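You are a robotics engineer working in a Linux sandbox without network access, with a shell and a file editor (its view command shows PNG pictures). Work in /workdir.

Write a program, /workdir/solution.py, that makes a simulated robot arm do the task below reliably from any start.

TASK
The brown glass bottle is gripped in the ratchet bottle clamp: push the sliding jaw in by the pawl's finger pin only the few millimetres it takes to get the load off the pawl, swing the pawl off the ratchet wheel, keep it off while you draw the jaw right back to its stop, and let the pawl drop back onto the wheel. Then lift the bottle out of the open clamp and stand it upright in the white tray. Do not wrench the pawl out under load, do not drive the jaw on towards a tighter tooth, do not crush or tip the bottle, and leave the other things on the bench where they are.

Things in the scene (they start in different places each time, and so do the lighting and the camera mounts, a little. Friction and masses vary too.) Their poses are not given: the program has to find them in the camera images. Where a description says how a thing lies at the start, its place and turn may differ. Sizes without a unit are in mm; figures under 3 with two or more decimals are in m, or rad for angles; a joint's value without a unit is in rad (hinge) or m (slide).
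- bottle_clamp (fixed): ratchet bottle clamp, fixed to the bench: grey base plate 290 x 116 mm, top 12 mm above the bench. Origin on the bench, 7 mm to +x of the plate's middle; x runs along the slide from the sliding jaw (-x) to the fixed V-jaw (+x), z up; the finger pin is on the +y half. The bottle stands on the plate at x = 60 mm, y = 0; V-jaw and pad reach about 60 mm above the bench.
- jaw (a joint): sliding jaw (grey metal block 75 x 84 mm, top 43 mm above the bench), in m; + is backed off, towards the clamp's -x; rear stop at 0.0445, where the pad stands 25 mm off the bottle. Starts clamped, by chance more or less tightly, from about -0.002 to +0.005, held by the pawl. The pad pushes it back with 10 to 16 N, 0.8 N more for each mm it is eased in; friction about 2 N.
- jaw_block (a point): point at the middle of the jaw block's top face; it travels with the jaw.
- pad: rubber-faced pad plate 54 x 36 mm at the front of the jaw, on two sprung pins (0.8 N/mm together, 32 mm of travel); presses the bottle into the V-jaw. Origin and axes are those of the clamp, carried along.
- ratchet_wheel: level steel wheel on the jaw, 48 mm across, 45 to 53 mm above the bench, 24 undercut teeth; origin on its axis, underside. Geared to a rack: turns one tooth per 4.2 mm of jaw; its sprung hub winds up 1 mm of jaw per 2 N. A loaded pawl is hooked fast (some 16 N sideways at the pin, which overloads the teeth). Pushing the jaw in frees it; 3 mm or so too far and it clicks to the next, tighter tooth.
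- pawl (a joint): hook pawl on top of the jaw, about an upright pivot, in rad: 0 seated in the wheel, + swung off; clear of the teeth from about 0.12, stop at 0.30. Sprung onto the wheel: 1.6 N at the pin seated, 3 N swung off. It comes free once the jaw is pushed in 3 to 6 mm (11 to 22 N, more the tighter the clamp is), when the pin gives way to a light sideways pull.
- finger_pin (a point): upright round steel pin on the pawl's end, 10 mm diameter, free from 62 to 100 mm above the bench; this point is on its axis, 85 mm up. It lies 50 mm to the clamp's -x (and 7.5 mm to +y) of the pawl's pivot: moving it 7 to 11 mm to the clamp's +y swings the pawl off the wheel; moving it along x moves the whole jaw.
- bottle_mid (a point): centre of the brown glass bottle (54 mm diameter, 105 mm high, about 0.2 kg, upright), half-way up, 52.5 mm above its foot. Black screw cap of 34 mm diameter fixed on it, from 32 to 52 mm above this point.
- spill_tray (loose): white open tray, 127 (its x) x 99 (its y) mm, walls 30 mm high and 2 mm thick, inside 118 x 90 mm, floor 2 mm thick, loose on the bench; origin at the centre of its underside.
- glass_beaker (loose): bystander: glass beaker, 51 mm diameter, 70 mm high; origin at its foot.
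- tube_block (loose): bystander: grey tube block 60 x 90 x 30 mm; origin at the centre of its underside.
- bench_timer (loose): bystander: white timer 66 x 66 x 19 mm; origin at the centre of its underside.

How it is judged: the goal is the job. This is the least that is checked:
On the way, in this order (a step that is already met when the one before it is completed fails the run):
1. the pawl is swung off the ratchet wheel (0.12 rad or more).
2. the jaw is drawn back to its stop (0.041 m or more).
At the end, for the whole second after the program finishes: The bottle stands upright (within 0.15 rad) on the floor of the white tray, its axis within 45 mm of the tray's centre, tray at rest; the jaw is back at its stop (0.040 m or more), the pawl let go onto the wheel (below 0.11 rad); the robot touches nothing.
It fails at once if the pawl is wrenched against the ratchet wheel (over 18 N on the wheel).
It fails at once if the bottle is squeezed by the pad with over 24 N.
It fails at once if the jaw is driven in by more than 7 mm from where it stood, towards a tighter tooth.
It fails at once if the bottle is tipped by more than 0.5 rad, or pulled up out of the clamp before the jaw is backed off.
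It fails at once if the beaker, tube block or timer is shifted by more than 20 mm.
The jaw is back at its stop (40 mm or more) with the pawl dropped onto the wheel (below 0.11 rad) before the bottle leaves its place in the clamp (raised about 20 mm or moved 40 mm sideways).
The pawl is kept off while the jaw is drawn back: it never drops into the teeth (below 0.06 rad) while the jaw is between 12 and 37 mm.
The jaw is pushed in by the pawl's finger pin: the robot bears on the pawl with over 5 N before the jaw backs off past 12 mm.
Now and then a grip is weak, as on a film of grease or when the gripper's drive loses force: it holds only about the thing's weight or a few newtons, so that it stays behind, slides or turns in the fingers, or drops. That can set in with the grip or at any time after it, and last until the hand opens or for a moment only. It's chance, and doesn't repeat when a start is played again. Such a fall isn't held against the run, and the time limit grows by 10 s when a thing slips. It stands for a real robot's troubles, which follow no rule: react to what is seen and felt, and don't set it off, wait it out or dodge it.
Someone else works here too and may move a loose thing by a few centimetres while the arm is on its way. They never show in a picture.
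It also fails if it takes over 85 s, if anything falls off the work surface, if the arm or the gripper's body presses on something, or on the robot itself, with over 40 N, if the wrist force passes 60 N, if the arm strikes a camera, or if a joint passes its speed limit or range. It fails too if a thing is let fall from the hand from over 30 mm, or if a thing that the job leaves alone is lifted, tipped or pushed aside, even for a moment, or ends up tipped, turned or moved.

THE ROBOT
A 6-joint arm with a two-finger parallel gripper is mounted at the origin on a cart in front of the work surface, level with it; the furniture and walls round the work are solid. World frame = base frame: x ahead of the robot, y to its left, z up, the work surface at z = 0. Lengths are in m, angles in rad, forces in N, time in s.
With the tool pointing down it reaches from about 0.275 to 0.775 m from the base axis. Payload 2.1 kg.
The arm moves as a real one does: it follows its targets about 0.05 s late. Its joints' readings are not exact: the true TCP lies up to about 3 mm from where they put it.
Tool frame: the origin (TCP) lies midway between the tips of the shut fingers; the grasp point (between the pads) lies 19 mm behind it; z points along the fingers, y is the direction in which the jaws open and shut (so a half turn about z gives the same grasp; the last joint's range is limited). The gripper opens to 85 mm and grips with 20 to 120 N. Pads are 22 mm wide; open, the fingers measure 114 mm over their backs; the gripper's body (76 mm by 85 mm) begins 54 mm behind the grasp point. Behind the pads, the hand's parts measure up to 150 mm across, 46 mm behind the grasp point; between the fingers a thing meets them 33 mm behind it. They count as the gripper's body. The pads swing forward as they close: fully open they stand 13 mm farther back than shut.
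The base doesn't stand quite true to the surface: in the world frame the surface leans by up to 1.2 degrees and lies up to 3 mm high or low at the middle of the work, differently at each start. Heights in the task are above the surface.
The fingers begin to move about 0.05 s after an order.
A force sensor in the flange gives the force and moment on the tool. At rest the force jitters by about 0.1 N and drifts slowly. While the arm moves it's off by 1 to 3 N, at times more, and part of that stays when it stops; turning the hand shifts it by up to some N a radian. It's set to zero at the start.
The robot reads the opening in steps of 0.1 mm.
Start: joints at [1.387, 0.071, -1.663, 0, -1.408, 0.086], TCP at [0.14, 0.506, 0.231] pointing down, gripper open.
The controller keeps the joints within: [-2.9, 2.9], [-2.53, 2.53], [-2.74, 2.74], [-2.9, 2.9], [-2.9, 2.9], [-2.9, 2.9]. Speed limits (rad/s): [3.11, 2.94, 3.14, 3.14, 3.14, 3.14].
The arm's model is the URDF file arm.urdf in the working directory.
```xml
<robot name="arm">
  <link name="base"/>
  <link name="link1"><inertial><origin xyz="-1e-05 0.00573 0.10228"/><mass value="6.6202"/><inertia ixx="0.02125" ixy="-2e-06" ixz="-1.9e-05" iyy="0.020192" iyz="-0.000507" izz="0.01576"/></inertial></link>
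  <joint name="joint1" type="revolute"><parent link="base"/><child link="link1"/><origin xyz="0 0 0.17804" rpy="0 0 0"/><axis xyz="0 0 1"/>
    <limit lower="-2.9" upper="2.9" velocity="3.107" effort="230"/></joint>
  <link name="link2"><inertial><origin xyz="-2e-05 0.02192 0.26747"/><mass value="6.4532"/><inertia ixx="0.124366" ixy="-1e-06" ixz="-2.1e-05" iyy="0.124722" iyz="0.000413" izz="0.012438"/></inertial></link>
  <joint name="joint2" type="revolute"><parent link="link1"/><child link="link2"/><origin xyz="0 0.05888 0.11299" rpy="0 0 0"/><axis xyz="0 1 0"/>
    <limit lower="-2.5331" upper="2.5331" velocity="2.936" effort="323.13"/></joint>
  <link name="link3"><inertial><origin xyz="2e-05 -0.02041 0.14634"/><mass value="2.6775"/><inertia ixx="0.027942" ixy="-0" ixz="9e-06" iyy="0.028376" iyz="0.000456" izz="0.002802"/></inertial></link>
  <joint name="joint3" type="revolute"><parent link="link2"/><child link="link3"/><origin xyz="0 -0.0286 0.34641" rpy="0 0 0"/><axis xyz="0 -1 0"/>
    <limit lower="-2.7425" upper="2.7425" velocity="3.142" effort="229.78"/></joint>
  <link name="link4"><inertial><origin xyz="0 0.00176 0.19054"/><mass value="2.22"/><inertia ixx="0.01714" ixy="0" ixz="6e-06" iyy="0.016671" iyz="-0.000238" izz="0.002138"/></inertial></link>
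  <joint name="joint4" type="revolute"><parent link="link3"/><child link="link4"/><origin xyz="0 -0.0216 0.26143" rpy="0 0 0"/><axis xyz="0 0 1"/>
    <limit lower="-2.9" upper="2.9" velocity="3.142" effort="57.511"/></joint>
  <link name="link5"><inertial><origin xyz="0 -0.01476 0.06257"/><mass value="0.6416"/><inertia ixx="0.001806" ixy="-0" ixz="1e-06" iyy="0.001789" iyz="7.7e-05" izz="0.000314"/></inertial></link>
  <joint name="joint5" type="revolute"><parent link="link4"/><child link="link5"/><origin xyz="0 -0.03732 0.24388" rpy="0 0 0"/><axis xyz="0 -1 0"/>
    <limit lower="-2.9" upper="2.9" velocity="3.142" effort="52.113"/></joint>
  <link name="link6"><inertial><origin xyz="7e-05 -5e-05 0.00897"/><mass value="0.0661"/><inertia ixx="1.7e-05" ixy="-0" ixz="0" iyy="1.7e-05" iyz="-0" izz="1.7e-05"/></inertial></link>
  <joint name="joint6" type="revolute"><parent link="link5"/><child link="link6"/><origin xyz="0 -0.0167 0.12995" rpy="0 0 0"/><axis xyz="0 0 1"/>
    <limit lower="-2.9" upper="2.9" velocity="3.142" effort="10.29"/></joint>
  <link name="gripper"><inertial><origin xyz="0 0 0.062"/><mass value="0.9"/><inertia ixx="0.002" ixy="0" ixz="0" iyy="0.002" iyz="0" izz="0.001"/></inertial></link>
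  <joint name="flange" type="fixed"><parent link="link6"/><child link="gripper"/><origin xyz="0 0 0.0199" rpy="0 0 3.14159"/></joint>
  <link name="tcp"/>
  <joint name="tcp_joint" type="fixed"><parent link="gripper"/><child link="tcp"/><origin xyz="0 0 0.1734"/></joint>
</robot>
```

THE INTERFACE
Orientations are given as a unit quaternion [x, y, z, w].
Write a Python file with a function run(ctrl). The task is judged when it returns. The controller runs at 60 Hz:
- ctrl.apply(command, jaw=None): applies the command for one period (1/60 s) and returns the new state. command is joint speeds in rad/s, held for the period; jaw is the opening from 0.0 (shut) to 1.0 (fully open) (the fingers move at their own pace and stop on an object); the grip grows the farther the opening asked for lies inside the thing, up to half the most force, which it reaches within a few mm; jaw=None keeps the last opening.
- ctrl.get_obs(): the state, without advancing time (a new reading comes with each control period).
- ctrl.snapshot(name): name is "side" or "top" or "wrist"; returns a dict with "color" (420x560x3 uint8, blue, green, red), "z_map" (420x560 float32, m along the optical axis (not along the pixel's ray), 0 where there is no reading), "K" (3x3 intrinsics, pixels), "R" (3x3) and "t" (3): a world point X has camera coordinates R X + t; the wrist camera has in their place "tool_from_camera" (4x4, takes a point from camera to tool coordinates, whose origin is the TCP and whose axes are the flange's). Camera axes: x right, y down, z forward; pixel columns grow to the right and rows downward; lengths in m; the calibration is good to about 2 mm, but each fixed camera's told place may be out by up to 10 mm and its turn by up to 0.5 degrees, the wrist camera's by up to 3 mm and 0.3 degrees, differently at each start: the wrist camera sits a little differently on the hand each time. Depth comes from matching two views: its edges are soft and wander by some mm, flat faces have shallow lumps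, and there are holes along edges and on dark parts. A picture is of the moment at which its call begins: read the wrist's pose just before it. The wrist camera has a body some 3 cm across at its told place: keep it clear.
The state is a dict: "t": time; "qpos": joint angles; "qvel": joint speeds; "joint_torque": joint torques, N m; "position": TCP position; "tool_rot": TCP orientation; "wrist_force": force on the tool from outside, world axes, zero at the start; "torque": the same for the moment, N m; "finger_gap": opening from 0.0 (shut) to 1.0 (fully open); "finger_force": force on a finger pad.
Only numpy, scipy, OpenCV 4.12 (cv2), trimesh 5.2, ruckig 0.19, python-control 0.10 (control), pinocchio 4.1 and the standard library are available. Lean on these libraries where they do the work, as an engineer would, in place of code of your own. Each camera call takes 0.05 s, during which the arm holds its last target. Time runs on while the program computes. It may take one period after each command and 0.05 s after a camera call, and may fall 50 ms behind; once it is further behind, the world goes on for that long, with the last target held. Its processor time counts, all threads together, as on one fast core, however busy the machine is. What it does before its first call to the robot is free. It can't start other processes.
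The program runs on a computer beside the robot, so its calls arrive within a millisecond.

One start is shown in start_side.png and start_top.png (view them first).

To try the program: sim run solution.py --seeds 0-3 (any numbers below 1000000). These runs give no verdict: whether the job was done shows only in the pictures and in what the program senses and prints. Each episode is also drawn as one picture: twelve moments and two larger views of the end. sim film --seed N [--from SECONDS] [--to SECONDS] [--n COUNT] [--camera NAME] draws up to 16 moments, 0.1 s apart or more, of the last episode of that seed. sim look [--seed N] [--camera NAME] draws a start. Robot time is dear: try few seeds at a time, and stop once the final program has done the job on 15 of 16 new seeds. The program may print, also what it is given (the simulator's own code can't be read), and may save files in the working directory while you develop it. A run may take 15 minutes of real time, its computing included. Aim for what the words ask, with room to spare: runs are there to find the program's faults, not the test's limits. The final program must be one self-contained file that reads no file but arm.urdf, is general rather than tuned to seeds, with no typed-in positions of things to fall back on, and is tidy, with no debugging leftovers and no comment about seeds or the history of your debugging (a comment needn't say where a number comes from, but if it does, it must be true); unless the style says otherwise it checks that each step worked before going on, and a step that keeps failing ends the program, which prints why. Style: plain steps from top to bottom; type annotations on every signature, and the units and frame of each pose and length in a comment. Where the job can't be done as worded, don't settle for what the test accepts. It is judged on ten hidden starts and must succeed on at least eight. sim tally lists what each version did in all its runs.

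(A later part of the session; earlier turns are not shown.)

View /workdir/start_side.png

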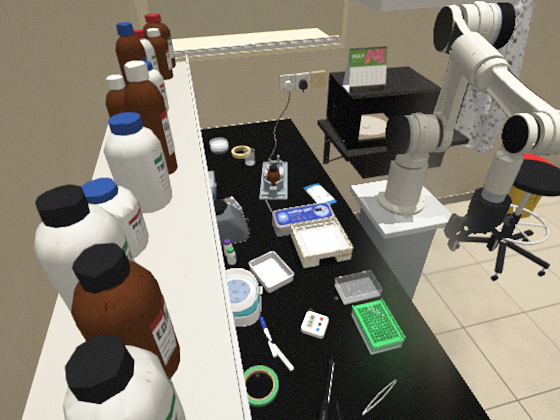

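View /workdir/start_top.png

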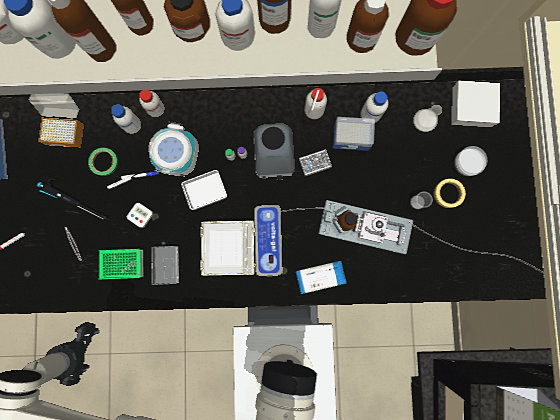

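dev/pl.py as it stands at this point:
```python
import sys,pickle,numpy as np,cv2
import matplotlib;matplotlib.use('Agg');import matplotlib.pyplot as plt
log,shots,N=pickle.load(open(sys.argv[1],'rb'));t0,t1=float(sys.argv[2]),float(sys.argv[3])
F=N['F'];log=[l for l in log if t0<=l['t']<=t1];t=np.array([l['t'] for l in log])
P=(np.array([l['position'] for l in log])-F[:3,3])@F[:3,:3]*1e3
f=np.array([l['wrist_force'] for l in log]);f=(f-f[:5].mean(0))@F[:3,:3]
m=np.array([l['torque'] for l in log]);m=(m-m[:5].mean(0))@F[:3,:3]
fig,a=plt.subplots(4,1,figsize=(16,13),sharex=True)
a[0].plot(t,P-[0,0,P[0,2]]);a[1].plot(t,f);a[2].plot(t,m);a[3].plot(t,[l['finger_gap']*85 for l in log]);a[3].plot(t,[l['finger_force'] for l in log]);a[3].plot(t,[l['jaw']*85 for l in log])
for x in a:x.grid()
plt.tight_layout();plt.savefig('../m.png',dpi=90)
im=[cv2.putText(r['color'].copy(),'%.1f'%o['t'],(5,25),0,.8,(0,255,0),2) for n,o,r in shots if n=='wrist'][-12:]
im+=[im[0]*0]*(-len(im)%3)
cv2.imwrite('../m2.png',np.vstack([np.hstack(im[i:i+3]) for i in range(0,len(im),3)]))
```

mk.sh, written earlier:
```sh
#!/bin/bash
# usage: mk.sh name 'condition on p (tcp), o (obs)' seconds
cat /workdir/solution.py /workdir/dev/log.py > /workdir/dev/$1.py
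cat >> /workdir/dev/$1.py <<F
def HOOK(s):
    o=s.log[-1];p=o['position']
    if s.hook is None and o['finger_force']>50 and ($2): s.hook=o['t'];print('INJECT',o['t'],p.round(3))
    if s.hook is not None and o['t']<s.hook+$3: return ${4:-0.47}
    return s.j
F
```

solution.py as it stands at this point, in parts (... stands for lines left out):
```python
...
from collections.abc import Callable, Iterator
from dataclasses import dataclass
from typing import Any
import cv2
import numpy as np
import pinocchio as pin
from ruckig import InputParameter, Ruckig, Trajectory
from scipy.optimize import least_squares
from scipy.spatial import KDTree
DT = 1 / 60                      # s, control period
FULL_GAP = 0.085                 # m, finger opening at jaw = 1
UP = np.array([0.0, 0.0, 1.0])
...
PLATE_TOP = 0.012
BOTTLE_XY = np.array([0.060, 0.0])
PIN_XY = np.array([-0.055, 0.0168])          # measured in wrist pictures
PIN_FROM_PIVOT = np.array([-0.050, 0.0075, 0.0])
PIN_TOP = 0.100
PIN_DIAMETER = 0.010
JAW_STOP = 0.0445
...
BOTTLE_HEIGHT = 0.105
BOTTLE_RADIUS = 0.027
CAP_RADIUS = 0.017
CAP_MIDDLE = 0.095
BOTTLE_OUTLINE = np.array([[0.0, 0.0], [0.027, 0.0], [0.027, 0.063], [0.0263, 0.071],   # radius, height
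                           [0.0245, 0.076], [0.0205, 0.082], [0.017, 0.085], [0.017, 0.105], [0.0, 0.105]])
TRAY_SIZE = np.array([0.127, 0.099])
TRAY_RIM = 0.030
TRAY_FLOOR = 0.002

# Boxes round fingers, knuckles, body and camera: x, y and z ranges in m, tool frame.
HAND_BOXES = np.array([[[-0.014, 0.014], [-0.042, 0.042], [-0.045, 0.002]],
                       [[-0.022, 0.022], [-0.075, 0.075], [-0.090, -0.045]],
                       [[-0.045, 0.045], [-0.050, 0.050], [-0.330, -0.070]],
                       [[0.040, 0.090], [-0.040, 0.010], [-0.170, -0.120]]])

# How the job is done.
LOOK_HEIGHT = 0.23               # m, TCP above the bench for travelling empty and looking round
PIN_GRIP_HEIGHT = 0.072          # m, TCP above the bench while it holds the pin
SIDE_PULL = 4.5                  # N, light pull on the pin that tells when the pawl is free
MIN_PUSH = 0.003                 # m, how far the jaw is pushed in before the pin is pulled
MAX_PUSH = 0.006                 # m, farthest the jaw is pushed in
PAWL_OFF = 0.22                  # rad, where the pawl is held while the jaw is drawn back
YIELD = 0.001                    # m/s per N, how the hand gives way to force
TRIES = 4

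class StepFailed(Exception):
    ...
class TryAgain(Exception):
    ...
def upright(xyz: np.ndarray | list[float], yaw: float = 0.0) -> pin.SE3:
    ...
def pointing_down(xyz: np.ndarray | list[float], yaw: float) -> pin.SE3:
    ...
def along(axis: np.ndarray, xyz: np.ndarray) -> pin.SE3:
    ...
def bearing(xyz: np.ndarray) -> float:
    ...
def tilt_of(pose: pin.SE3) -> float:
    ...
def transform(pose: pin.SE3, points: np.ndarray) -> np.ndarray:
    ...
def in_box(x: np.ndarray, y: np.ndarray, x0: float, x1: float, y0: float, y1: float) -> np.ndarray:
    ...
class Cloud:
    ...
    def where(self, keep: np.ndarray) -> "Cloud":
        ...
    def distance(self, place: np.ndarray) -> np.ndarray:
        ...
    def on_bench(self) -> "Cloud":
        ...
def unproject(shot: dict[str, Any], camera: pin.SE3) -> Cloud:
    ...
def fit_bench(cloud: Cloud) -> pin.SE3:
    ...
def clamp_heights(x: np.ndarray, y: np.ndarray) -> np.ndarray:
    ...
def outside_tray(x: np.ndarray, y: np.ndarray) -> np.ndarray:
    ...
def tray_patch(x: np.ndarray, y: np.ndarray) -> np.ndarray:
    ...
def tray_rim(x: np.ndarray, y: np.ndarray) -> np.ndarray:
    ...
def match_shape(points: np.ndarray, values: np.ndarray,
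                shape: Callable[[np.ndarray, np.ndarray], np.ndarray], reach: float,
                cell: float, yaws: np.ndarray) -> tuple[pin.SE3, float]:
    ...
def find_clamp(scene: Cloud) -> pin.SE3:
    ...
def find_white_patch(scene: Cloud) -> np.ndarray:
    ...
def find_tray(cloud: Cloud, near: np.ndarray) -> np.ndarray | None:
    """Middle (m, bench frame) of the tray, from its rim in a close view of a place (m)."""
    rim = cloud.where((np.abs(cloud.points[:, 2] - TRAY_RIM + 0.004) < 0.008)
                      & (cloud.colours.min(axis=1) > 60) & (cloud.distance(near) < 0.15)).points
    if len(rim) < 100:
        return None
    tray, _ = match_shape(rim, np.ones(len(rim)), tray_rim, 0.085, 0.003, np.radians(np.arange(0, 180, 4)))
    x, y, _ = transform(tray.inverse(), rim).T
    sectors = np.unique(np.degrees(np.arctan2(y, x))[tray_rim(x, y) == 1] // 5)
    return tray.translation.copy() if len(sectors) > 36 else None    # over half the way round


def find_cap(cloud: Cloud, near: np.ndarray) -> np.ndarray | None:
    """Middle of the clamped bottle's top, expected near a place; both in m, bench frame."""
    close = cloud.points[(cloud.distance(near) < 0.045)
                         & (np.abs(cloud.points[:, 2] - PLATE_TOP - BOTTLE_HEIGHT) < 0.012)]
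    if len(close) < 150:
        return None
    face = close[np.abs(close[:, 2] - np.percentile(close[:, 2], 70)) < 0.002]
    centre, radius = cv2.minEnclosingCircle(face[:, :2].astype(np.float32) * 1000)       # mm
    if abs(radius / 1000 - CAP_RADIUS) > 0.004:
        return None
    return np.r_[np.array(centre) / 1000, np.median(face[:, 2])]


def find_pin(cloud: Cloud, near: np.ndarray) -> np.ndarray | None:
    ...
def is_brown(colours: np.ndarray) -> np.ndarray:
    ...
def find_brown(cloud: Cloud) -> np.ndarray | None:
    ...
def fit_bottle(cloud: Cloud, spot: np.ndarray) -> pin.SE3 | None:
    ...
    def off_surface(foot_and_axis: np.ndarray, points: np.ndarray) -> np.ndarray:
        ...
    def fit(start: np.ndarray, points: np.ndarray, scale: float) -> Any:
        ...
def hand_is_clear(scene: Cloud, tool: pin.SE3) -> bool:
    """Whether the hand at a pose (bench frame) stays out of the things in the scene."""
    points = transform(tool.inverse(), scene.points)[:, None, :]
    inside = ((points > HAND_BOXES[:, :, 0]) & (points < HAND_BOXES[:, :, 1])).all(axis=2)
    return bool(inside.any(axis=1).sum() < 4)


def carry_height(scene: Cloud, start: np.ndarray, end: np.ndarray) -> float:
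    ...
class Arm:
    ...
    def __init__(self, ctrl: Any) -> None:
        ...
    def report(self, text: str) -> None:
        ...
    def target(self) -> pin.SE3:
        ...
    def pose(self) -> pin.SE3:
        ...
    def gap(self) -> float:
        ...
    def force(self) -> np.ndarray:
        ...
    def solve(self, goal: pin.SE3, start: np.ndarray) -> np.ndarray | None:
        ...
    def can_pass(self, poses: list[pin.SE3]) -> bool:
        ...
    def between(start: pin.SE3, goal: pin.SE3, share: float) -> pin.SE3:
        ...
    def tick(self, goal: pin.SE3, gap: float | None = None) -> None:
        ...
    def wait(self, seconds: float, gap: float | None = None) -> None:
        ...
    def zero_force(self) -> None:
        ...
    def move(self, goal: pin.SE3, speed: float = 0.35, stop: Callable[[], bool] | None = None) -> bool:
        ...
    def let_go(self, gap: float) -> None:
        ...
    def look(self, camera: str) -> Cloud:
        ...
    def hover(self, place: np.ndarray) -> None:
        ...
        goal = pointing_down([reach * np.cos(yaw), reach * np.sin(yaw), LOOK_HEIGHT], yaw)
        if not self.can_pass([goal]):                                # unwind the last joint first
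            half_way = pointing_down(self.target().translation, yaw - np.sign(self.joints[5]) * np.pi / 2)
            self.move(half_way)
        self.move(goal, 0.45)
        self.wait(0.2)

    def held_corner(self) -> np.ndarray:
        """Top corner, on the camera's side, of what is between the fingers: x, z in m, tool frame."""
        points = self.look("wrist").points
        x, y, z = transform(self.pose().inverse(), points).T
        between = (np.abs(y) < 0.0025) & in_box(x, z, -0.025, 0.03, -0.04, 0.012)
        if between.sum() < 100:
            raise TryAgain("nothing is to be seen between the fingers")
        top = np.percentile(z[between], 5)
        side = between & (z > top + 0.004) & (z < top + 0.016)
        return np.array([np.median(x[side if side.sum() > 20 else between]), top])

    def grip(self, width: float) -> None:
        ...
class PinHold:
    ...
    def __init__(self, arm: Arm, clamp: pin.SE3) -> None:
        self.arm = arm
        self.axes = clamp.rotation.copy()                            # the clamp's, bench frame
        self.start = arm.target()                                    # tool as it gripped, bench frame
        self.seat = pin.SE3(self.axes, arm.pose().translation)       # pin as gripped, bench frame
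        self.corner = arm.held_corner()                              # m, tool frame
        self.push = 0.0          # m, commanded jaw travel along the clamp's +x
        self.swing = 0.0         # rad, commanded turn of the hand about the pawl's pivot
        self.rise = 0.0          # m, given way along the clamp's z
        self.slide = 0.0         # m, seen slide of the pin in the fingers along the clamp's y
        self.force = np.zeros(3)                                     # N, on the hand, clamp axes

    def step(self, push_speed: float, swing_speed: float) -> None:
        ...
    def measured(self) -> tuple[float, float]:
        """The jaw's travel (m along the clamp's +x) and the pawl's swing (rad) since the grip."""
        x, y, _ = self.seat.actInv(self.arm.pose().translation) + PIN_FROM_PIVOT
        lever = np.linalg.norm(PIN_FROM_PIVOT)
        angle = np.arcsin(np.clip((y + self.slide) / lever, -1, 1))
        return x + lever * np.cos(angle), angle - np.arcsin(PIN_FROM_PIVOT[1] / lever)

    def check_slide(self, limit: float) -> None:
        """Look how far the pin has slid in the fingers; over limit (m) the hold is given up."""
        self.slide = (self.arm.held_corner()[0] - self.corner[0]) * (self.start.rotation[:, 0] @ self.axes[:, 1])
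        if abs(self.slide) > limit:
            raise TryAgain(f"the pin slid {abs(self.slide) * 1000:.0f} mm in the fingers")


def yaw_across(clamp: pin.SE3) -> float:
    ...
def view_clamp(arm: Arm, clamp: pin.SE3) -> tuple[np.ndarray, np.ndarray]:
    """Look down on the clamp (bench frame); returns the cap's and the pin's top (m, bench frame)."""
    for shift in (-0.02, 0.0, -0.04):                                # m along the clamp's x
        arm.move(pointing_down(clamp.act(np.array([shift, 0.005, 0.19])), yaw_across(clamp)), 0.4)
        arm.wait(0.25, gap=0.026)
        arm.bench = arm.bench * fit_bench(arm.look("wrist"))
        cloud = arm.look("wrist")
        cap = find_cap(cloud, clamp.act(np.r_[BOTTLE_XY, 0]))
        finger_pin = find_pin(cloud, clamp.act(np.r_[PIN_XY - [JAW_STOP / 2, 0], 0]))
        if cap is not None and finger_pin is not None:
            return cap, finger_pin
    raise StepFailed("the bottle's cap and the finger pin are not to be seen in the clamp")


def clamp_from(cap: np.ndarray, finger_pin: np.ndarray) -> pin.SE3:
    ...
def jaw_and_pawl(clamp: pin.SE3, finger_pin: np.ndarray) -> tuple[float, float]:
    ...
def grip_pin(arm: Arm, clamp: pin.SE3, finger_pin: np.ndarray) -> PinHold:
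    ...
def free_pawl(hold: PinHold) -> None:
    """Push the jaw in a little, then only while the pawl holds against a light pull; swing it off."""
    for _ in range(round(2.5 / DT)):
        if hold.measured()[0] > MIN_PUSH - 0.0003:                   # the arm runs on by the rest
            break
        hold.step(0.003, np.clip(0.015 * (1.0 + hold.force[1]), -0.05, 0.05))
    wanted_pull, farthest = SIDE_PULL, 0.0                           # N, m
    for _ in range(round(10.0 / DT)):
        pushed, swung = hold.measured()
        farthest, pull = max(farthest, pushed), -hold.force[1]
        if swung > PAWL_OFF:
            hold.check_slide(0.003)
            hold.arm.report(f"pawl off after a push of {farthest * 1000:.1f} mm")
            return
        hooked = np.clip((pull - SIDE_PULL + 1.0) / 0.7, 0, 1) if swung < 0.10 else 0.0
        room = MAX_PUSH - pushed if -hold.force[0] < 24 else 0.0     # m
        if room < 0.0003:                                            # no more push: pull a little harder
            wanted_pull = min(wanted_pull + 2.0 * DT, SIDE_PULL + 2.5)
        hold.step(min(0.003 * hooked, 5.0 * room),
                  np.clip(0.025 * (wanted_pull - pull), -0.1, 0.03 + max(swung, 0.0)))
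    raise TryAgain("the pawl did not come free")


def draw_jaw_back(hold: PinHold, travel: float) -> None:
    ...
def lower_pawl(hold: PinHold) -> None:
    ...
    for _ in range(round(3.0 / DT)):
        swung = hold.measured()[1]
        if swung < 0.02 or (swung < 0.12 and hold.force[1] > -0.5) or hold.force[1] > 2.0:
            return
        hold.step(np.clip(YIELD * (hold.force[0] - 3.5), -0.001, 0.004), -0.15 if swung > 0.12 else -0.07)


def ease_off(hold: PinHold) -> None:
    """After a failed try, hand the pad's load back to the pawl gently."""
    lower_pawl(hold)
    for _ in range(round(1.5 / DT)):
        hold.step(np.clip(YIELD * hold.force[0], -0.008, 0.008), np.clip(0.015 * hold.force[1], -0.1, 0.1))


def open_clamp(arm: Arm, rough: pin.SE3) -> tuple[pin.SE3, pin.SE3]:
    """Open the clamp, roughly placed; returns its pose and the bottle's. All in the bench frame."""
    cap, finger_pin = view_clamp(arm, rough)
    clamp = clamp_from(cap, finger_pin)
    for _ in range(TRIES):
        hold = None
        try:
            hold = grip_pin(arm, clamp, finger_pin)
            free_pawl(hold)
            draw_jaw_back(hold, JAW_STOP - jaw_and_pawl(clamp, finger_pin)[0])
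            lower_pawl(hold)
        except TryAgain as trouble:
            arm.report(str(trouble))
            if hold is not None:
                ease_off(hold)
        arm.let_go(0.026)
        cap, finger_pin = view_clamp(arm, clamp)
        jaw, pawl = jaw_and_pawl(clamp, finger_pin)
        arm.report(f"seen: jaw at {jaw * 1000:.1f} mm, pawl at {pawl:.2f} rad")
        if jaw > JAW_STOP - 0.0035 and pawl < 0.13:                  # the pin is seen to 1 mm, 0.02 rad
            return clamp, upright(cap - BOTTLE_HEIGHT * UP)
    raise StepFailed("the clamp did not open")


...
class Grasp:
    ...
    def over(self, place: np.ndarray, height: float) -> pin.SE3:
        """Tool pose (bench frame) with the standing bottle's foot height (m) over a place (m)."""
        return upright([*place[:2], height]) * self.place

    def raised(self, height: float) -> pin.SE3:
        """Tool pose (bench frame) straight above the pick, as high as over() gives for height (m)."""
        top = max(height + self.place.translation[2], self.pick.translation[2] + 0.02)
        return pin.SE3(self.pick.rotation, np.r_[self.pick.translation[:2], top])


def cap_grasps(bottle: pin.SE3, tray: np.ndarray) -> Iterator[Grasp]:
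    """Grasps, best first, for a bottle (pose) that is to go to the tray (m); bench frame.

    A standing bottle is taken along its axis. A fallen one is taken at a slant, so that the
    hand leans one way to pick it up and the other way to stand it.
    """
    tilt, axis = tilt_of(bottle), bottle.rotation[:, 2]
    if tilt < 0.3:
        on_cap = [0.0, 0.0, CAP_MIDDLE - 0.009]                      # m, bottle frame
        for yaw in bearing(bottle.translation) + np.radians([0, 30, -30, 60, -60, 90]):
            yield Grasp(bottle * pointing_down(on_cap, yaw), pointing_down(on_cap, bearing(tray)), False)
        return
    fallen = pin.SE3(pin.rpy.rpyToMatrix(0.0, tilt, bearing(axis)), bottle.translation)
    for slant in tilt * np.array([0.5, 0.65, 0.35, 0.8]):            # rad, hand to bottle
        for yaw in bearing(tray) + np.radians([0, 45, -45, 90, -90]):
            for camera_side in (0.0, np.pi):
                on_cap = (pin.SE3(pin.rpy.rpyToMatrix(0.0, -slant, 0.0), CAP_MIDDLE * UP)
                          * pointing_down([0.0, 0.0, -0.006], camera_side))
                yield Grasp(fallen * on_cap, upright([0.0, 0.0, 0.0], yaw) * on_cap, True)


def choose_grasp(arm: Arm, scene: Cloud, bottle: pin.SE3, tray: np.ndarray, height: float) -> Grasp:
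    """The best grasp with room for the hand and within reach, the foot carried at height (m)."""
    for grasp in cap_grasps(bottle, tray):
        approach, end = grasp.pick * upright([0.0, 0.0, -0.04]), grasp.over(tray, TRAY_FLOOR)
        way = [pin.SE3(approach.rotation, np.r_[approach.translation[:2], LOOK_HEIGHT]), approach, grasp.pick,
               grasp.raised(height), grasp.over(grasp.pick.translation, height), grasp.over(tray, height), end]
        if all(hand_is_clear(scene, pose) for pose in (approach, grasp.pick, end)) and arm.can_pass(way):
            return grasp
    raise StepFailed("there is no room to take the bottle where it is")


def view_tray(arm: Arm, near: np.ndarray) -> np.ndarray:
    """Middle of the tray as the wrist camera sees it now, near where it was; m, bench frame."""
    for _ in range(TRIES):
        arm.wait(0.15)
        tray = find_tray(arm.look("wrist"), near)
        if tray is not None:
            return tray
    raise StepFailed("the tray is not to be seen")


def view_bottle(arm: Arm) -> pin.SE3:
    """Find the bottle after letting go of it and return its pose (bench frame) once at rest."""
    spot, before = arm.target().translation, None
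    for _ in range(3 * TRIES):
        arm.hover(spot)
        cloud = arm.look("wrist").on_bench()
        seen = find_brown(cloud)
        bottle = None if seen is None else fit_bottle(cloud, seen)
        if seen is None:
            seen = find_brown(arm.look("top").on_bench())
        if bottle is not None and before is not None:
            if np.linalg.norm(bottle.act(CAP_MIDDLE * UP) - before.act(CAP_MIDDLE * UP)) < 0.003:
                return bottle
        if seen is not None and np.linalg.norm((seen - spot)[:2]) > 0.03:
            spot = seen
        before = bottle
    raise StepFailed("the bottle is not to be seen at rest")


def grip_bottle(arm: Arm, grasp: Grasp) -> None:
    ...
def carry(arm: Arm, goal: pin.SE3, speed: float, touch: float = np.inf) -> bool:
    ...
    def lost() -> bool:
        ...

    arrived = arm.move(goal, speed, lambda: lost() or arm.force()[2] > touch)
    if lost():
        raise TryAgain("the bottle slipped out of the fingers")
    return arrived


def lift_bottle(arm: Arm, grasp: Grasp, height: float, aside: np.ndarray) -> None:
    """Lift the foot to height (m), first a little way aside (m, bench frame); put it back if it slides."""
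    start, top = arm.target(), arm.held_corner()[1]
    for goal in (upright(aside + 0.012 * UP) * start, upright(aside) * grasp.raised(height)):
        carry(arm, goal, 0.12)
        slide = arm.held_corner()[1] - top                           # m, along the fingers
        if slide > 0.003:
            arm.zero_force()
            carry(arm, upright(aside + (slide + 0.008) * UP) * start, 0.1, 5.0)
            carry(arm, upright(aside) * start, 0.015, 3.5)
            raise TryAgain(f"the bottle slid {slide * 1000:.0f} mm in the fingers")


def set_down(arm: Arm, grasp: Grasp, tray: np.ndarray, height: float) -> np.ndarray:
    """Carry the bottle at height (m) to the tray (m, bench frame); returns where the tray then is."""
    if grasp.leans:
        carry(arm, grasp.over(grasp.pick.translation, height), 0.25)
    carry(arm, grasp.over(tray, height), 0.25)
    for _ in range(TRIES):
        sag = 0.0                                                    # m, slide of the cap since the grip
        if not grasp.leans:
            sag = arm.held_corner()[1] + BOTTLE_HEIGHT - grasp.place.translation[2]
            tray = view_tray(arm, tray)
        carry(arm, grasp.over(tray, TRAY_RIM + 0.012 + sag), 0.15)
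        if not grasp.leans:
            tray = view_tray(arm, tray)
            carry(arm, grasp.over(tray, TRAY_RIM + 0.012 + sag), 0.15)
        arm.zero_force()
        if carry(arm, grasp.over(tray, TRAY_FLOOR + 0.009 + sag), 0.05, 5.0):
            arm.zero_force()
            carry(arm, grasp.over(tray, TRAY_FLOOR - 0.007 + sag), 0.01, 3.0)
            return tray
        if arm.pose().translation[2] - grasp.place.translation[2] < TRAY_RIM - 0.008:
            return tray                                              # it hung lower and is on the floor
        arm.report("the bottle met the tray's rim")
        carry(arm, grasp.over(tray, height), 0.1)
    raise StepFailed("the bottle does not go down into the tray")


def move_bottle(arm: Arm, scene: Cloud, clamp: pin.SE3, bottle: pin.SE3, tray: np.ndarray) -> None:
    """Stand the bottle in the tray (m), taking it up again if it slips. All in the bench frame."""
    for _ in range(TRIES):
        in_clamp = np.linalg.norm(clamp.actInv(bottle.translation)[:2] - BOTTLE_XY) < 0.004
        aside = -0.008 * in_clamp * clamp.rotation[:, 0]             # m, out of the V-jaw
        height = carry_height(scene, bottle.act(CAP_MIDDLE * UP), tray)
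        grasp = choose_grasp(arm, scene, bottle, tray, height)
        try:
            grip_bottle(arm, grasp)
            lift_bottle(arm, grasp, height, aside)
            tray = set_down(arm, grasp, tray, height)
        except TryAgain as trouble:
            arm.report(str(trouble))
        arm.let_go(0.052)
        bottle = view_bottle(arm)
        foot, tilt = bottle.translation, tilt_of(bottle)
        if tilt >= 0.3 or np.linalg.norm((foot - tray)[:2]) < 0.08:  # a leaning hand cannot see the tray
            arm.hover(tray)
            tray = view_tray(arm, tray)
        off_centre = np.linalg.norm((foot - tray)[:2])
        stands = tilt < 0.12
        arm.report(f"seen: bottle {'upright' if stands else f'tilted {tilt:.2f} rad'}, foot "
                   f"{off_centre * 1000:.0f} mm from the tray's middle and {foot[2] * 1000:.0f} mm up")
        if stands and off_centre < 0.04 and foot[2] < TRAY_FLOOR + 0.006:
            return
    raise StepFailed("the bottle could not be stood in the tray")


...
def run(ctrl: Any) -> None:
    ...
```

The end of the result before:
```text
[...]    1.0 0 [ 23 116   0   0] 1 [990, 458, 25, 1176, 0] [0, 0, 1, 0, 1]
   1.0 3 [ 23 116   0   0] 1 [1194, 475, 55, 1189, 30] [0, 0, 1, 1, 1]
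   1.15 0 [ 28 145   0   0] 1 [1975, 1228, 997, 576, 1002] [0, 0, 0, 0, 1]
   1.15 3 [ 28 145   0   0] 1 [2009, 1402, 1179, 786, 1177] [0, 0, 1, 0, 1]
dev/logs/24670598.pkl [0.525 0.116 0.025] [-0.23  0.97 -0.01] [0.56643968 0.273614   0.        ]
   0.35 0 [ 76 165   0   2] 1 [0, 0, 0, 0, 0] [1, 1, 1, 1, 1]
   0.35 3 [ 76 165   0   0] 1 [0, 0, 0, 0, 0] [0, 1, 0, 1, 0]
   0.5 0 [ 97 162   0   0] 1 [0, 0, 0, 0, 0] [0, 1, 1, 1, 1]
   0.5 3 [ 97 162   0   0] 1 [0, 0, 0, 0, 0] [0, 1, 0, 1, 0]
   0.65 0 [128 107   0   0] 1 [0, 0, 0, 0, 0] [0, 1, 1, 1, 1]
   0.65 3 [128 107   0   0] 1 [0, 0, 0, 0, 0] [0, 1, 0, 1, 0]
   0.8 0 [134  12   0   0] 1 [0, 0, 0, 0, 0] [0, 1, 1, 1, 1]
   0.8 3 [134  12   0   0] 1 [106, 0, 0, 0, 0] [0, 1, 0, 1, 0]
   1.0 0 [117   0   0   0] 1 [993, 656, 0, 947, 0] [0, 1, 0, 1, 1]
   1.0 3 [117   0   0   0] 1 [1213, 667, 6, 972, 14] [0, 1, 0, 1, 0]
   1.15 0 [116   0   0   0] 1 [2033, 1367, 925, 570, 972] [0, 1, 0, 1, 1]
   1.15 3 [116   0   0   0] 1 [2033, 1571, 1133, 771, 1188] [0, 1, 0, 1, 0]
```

```bash
cd /workdir; python - <<'E'
s=open('solution.py').read()
def rep(a,b,n=1):
    global s
    assert s.count(a)==n,a
    s=s.replace(a,b)
rep('''# Boxes round fingers, knuckles, body and camera: x, y and z ranges in m, tool frame.
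HAND_BOXES = np.array([[[-0.014, 0.014], [-0.042, 0.042], [-0.045, 0.002]],
                       [[-0.022, 0.022], [-0.075, 0.075], [-0.090, -0.045]],
                       [[-0.045, 0.045], [-0.050, 0.050], [-0.330, -0.070]],
''','''# Boxes round fingers (at CAP_GAP), knuckles, body, wrist and camera: x, y, z ranges in m, tool frame.
HAND_BOXES = np.array([[[-0.012, 0.012], [-0.038, 0.038], [-0.045, 0.000]],
                       [[-0.020, 0.020], [-0.066, 0.066], [-0.090, -0.045]],
                       [[-0.042, 0.042], [-0.046, 0.046], [-0.230, -0.070]],
                       [[-0.075, 0.075], [-0.075, 0.075], [-0.400, -0.230]],
''')
rep("SIDE_PULL = 4.5 ","PIN_GAP = 0.026                  # m, opening on the way to and from the pin\nCAP_GAP = 0.048                  # m, opening on the way to and from the cap\nSIDE_PULL = 4.5 ")
rep("gap=0.026","gap=PIN_GAP");rep("let_go(0.026)","let_go(PIN_GAP)");rep("gap=0.052","gap=CAP_GAP");rep("let_go(0.052)","let_go(CAP_GAP)")
rep('''    points = transform(tool.inverse(), scene.points)[:, None, :]
''','''    points = transform(tool.inverse(), scene.points[scene.points[:, 2] > 0.016])[:, None, :]
''')
rep(".sum() < 4)",".sum() < 8)")
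rep("[0.5, 0.65, 0.35, 0.8]):  ","[0.5, 0.65, 0.8, 0.35, 0.95]):")
rep("0.95]):          # rad","0.95]):      # rad")
open('solution.py','w').write(s)
E
dev/mk.sh i1 "o['finger_gap']>.3 and p[1]>0.0" 0.25;dev/mk.sh i3 "o['finger_gap']>.3 and p[2]>.108" 0.3; dev/mk.sh i4 "o['finger_gap']<.2 and o['t']>12.6" 0.4 0.125
sim run dev/i1.py --seeds 6-7; sim run dev/i3.py --seeds 10;  sim run dev/i4.py --seeds 11
```

```text
seed 6: ran (57.72 s, 1.42 s of it while the program computed)
  peaks (forces smoothed over 0.04 s; joint_speed as a share of its limit): {'wrist_N': 11.31, 'joint_speed': 0.69}
  printed:
     14.0 s  pawl off after a push of 3.5 mm
     17.9 s  jaw at its stop after 40.5 mm (40.2 mm expected)
     21.6 s  seen: jaw at 44.1 mm, pawl at 0.08 rad
    INJECT 29.45 [0.529 0.001 0.18 ]
     29.9 s  the bottle slipped out of the fingers
     34.8 s  seen: bottle tilted 1.56 rad, foot 155 mm from the tray's middle and 25 mm up
     56.2 s  seen: bottle upright, foot 5 mm from the tray's middle and -1 mm up
     56.2 s  done
    /workdir/dev/logs/24910178.pkl
seed 7: ran (37.3 s, 1.43 s of it while the program computed)
  peaks (forces smoothed over 0.04 s; joint_speed as a share of its limit): {'wrist_N': 11.14, 'joint_speed': 0.31}
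  printed:
     14.6 s  pawl off after a push of 3.6 mm
     18.7 s  jaw at its stop after 40.5 mm (39.5 mm expected)
     22.2 s  seen: jaw at 45.2 mm, pawl at 0.10 rad
    INJECT 30.1167 [0.533 0.    0.172]
     30.5 s  the bottle slipped out of the fingers
     35.7 s  seen: bottle tilted 1.59 rad, foot 124 mm from the tray's middle and 26 mm up
     35.7 s  stopped: there is no room to take the bottle where it is
    /workdir/dev/logs/24867298.pkl
seed 6 drawn, picture: /workdir/pics/film_31_6.png
seed 7 drawn, picture: /workdir/pics/film_31_7.png
2 run
seed 10: ran (51.25 s, 1.27 s of it while the program computed)
  peaks (forces smoothed over 0.04 s; joint_speed as a share of its limit): {'wrist_N': 12.83, 'joint_speed': 0.3}
  printed:
     15.3 s  pawl off after a push of 3.2 mm
     19.4 s  jaw at its stop after 42.9 mm (42.7 mm expected)
     22.9 s  seen: jaw at 44.2 mm, pawl at 0.08 rad
    INJECT 28.75 [ 0.529 -0.189  0.109]
     29.4 s  the bottle slid 4 mm in the fingers
     32.6 s  seen: bottle upright, foot 428 mm from the tray's middle and 11 mm up
     49.9 s  seen: bottle upright, foot 7 mm from the tray's middle and -2 mm up
     49.9 s  done
    /workdir/dev/logs/25047321.pkl
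seed 10 drawn, picture: /workdir/pics/film_32_10.png
1 run
seed 11: ran (40.53 s, 1.14 s of it while the program computed)
  peaks (forces smoothed over 0.04 s; joint_speed as a share of its limit): {'wrist_N': 10.74, 'joint_speed': 0.3}
  printed:
    INJECT 12.6167 [ 0.422 -0.269  0.07 ]
     15.1 s  pawl off after a push of 3.3 mm
     18.8 s  jaw at its stop after 39.5 mm (39.8 mm expected)
     22.2 s  seen: jaw at 44.2 mm, pawl at 0.10 rad
     39.2 s  seen: bottle upright, foot 3 mm from the tray's middle and 2 mm up
     39.2 s  done
    /workdir/dev/logs/25168108.pkl
seed 11 drawn, picture: /workdir/pics/film_33_11.png
1 run
```

View /workdir/pics/film_31_6.png

View /workdir/pics/film_31_7.png

```bash
cd /workdir; python dev/a9.py dev/logs/24867298.pkl; cd dev; python pl.py logs/25168108.pkl 7.3 21
```

View /workdir/m.png

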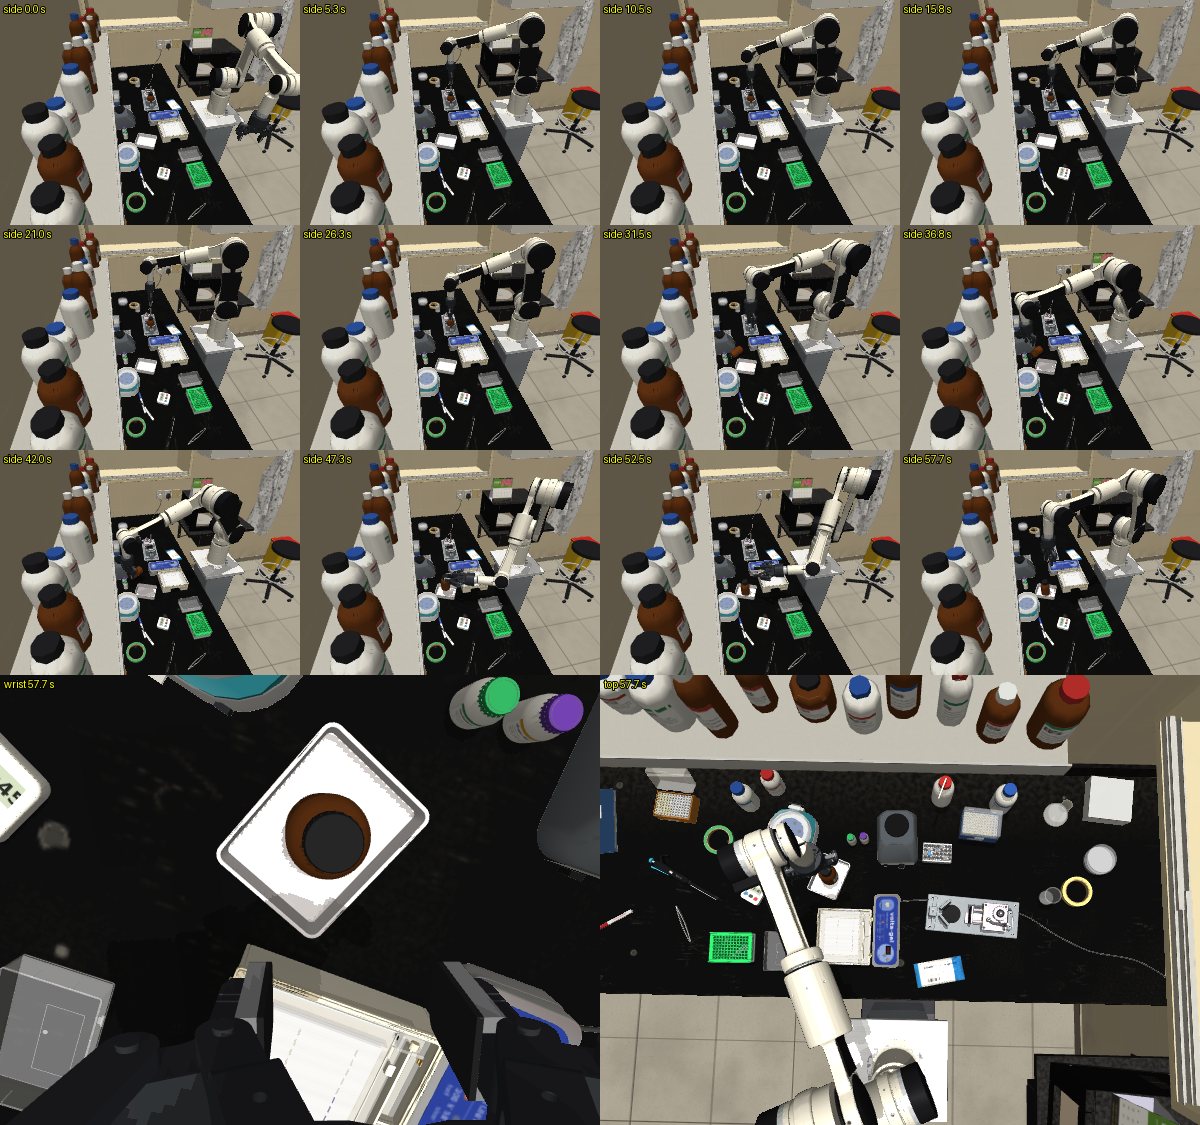

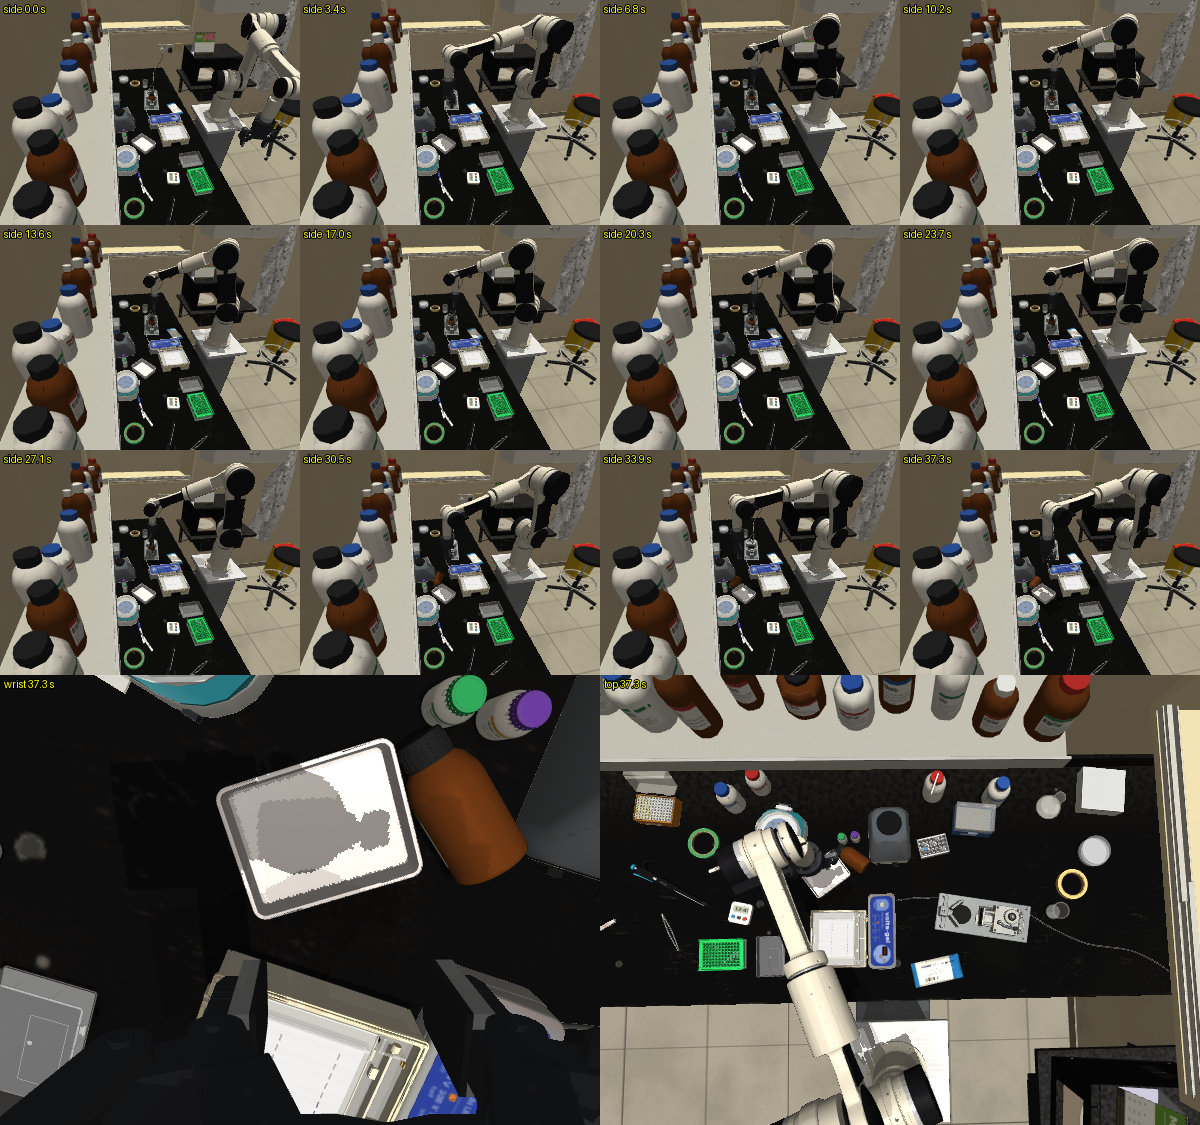

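```text
Traceback (most recent call last):
  File "/workdir/dev/a9.py", line 13, in <module>
    b=fit_bottle(c,find_brown(c));tray=find_tray(c,o['position']);print(f,b.translation.round(3),b.rotation[:,2].round(2),tray)
                                                                          ^^^^^^^^^^^^^
AttributeError: 'NoneType' object has no attribute 'translation'
```

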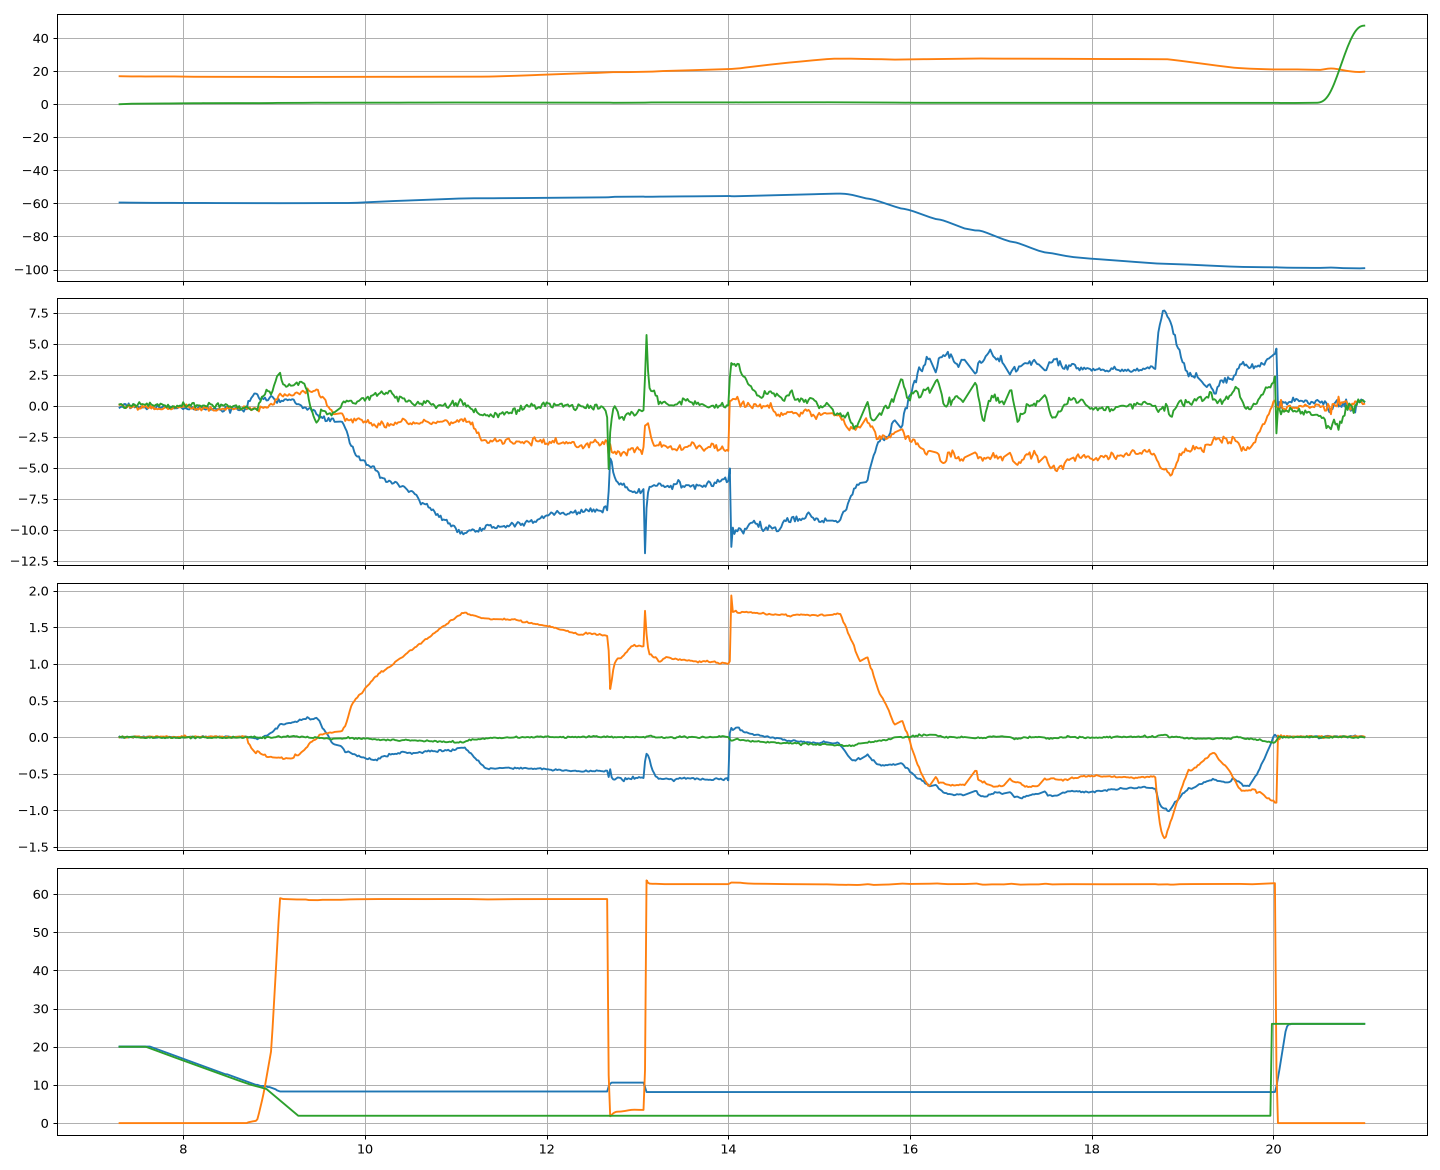

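```bash
cd /workdir; python - <<'E'
s=open('solution.py').read()
def rep(a,b,n=1):
    global s
    assert s.count(a)==n,a
    s=s.replace(a,b)
rep('''        hooked = np.clip((pull - SIDE_PULL + 1.0) / 0.7, 0, 1) if swung < 0.10 else 0.0
''','''        drag = np.interp(pushed, [MIN_PUSH, MAX_PUSH], [1.5, SIDE_PULL - 0.3])    # N, still counts as free
        hooked = np.clip((pull - drag) / 0.7, 0, 1) if swung < 0.10 else 0.0
''')
rep("def held_corner(self) -> np.ndarray:","def held_corner(self) -> np.ndarray | None:")
rep('''            raise TryAgain("nothing is to be seen between the fingers")
''','''            return None
''')
rep('''        self.corner = arm.held_corner()                              # m, tool frame
''','''        self.side = self.pin_side()                                  # m, as gripped
''')
rep('''    def check_slide(self''','''    def pin_side(self) -> float:
        """Where the pin is seen between the fingers: m along the tool's x."""
        corner = self.arm.held_corner()
        if corner is None:
            raise TryAgain("the pin is not to be seen between the fingers")
        return corner[0]

    def check_slide(self''')
rep("(self.arm.held_corner()[0] - self.corner[0])","(self.pin_side() - self.side)")
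rep('''    start, top = arm.target(), arm.held_corner()[1]
    for goal in (upright(aside + 0.012 * UP) * start, upright(aside) * grasp.raised(height)):
        carry(arm, goal, 0.12)
        slide = arm.held_corner()[1] - top                           # m, along the fingers
        if slide > 0.003:
            arm.zero_force()
            carry(arm, upright(aside + (slide + 0.008) * UP) * start, 0.1, 5.0)
''','''    start, corner = arm.target(), arm.held_corner()
    if corner is None:
        raise TryAgain("the cap is not to be seen between the fingers")
    for goal in (upright(aside + 0.012 * UP) * start, upright(aside) * grasp.raised(height)):
        carry(arm, goal, 0.12)
        slide = cap_slide(arm, corner[1])
        if slide > 0.003:
            rise = min(slide + 0.008, goal.translation[2] - start.translation[2])        # m
            arm.zero_force()
            carry(arm, upright(aside + rise * UP) * start, 0.1, 5.0)
''')
rep('''def lift_bottle(''','''def cap_slide(arm: Arm, top: float) -> float:
    """How far (m) the cap's top is seen to lie beyond top (m along the tool's z); 0 if unseen."""
    corner = arm.held_corner()
    return 0.0 if corner is None else corner[1] - top


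def lift_bottle(''')
rep("sag = arm.held_corner()[1] + BOTTLE_HEIGHT - grasp.place.translation[2]","sag = cap_slide(arm, grasp.place.translation[2] - BOTTLE_HEIGHT)")
rep('''        tray = find_tray(arm.look("wrist"), near)
        if tray is not None:
            return tray
''','''        cloud = arm.look("wrist")
        level = fit_bench(cloud)
        tray = find_tray(Cloud(transform(level.inverse(), cloud.points), cloud.colours), near)
        if tray is not None:
            return level.act(tray)
''')
rep('"""Middle of the tray as the wrist camera sees it now, near where it was; m, bench frame."""','"""Middle of the tray\'s underside as seen now, near where it was; both in m, bench frame."""')
rep('''        return upright([*place[:2], height]) * self.place

''','''        return upright(place + height * UP) * self.place

    def righted(self, height: float) -> pin.SE3:
        """Tool pose (bench frame) with the bottle standing, its foot height (m) up, above the pick."""
        return self.over(np.r_[self.pick.translation[:2], 0.0], height)

''')
rep("grasp.over(grasp.pick.translation, height)","grasp.righted(height)",2)
rep("as high as over() gives for height (m)","as high as righted(height)")
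rep("if arm.pose().translation[2] - grasp.place.translation[2] < TRAY_RIM - 0.008:","if arm.pose().translation[2] < grasp.over(tray, TRAY_RIM - 0.008).translation[2]:")
rep("{foot[2] * 1000:.0f} mm up\")","{(foot - tray)[2] * 1000:.0f} mm up\")")
rep("and foot[2] < TRAY_FLOOR + 0.006","and (foot - tray)[2] < TRAY_FLOOR + 0.006")
open('solution.py','w').write(s)
E
dev/mk.sh i4 "o['finger_gap']<.2 and o['t']>11.3" 1.6 0.22
sim run dev/i4.py --seeds 11; cat solution.py dev/log.py > dev/t.py; sim run dev/t.py --seeds 2,5
```

```text
seed 11: ran (52.82 s, 0.72 s of it while the program computed)
  peaks (forces smoothed over 0.04 s; joint_speed as a share of its limit): {'wrist_N': 13.89, 'joint_speed': 0.3}
  printed:
    INJECT 11.3083 [ 0.424 -0.27   0.07 ]
     14.6 s  the pin slid 6 mm in the fingers
     18.4 s  seen: jaw at 13.0 mm, pawl at 0.00 rad
     27.9 s  pawl off after a push of 3.4 mm
     31.1 s  jaw at its stop after 31.1 mm (31.5 mm expected)
     34.7 s  seen: jaw at 44.2 mm, pawl at 0.09 rad
     51.4 s  seen: bottle upright, foot 3 mm from the tray's middle and 1 mm up
     51.4 s  done
    /workdir/dev/logs/25366344.pkl
seed 11 drawn, picture: /workdir/pics/film_34_11.png
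1 run
seed 2: ran (41.93 s, 1.32 s of it while the program computed)
  peaks (forces smoothed over 0.04 s; joint_speed as a share of its limit): {'wrist_N': 14.35, 'joint_speed': 0.3}; upsets: ['spill_tray was moved 19 mm at 31.9 s']
  printed:
     15.1 s  pawl off after a push of 5.3 mm
     19.3 s  jaw at its stop after 42.6 mm (42.0 mm expected)
     23.0 s  seen: jaw at 45.3 mm, pawl at 0.09 rad
     40.3 s  seen: bottle upright, foot 4 mm from the tray's middle and 2 mm up
     40.3 s  done
    /workdir/dev/logs/25475647.pkl
seed 5: ran (42.47 s, 1.07 s of it while the program computed)
  peaks (forces smoothed over 0.04 s; joint_speed as a share of its limit): {'wrist_N': 17.27, 'joint_speed': 0.29}
  printed:
     15.0 s  pawl off after a push of 4.9 mm
     19.7 s  jaw at its stop after 46.6 mm (45.0 mm expected)
     24.1 s  seen: jaw at 45.9 mm, pawl at 0.01 rad
     41.1 s  seen: bottle upright, foot 6 mm from the tray's middle and 2 mm up
     41.1 s  done
    /workdir/dev/logs/25478824.pkl
seed 2 drawn, picture: /workdir/pics/film_36_2.png
seed 5 drawn, picture: /workdir/pics/film_36_5.png
2 run
```

```bash
cd /workdir; python - <<'E'
s=open('solution.py').read()
def rep(a,b,n=1):
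    global s
    assert s.count(a)==n,a
    s=s.replace(a,b)
rep('''    """After a failed try, hand the pad's load back to the pawl gently."""
    lower_pawl(hold)
    for _ in range(round(1.5 / DT)):
        hold.step(np.clip(YIELD * hold.force[0], -0.008, 0.008), np.clip(0.015 * hold.force[1], -0.1, 0.1))
''','''    """After a failed try, press the pawl onto the wheel, then hand the pad's load back to it."""
    for _ in range(round(2.5 / DT)):
        if hold.force[1] > 2.5 or hold.measured()[1] < 0.01:
            break
        hold.step(0.0, -0.1)
    for _ in range(round(2.0 / DT)):
        hold.step(np.clip(YIELD * hold.force[0], -0.005, 0.005), np.clip(0.02 * (hold.force[1] - 2.0), -0.1, 0.1))
''')
rep('''            hold.check_slide(0.003)
            hold.arm.report(f"pawl off after a push of {farthest * 1000:.1f} mm")
            return
''','''            hold.check_slide(0.005)
            if hold.measured()[1] > PAWL_OFF - 0.02:
                hold.arm.report(f"pawl off after a push of {farthest * 1000:.1f} mm")
                return
''')
rep("def ease_off","def ease_off")
open('solution.py','w').write(s)
E
dev/mk.sh i4 "o['finger_gap']<.2 and o['t']>11.3" 1.6 0.22
sim run dev/i4.py --seeds 11; awk 'length>120{print FILENAME": "FNR}' solution.py
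```

```text
seed 11: ran (40.37 s, 1.08 s of it while the program computed)
  peaks (forces smoothed over 0.04 s; joint_speed as a share of its limit): {'wrist_N': 17.99, 'joint_speed': 0.3}
  printed:
    INJECT 11.3167 [ 0.424 -0.27   0.07 ]
     15.0 s  pawl off after a push of 6.0 mm
     18.7 s  jaw at its stop after 38.8 mm (39.9 mm expected)
     22.1 s  seen: jaw at 44.1 mm, pawl at 0.09 rad
     38.9 s  seen: bottle upright, foot 4 mm from the tray's middle and 1 mm up
     38.9 s  done
    /workdir/dev/logs/25589702.pkl
seed 11 drawn, picture: /workdir/pics/film_37_11.png
1 run
```

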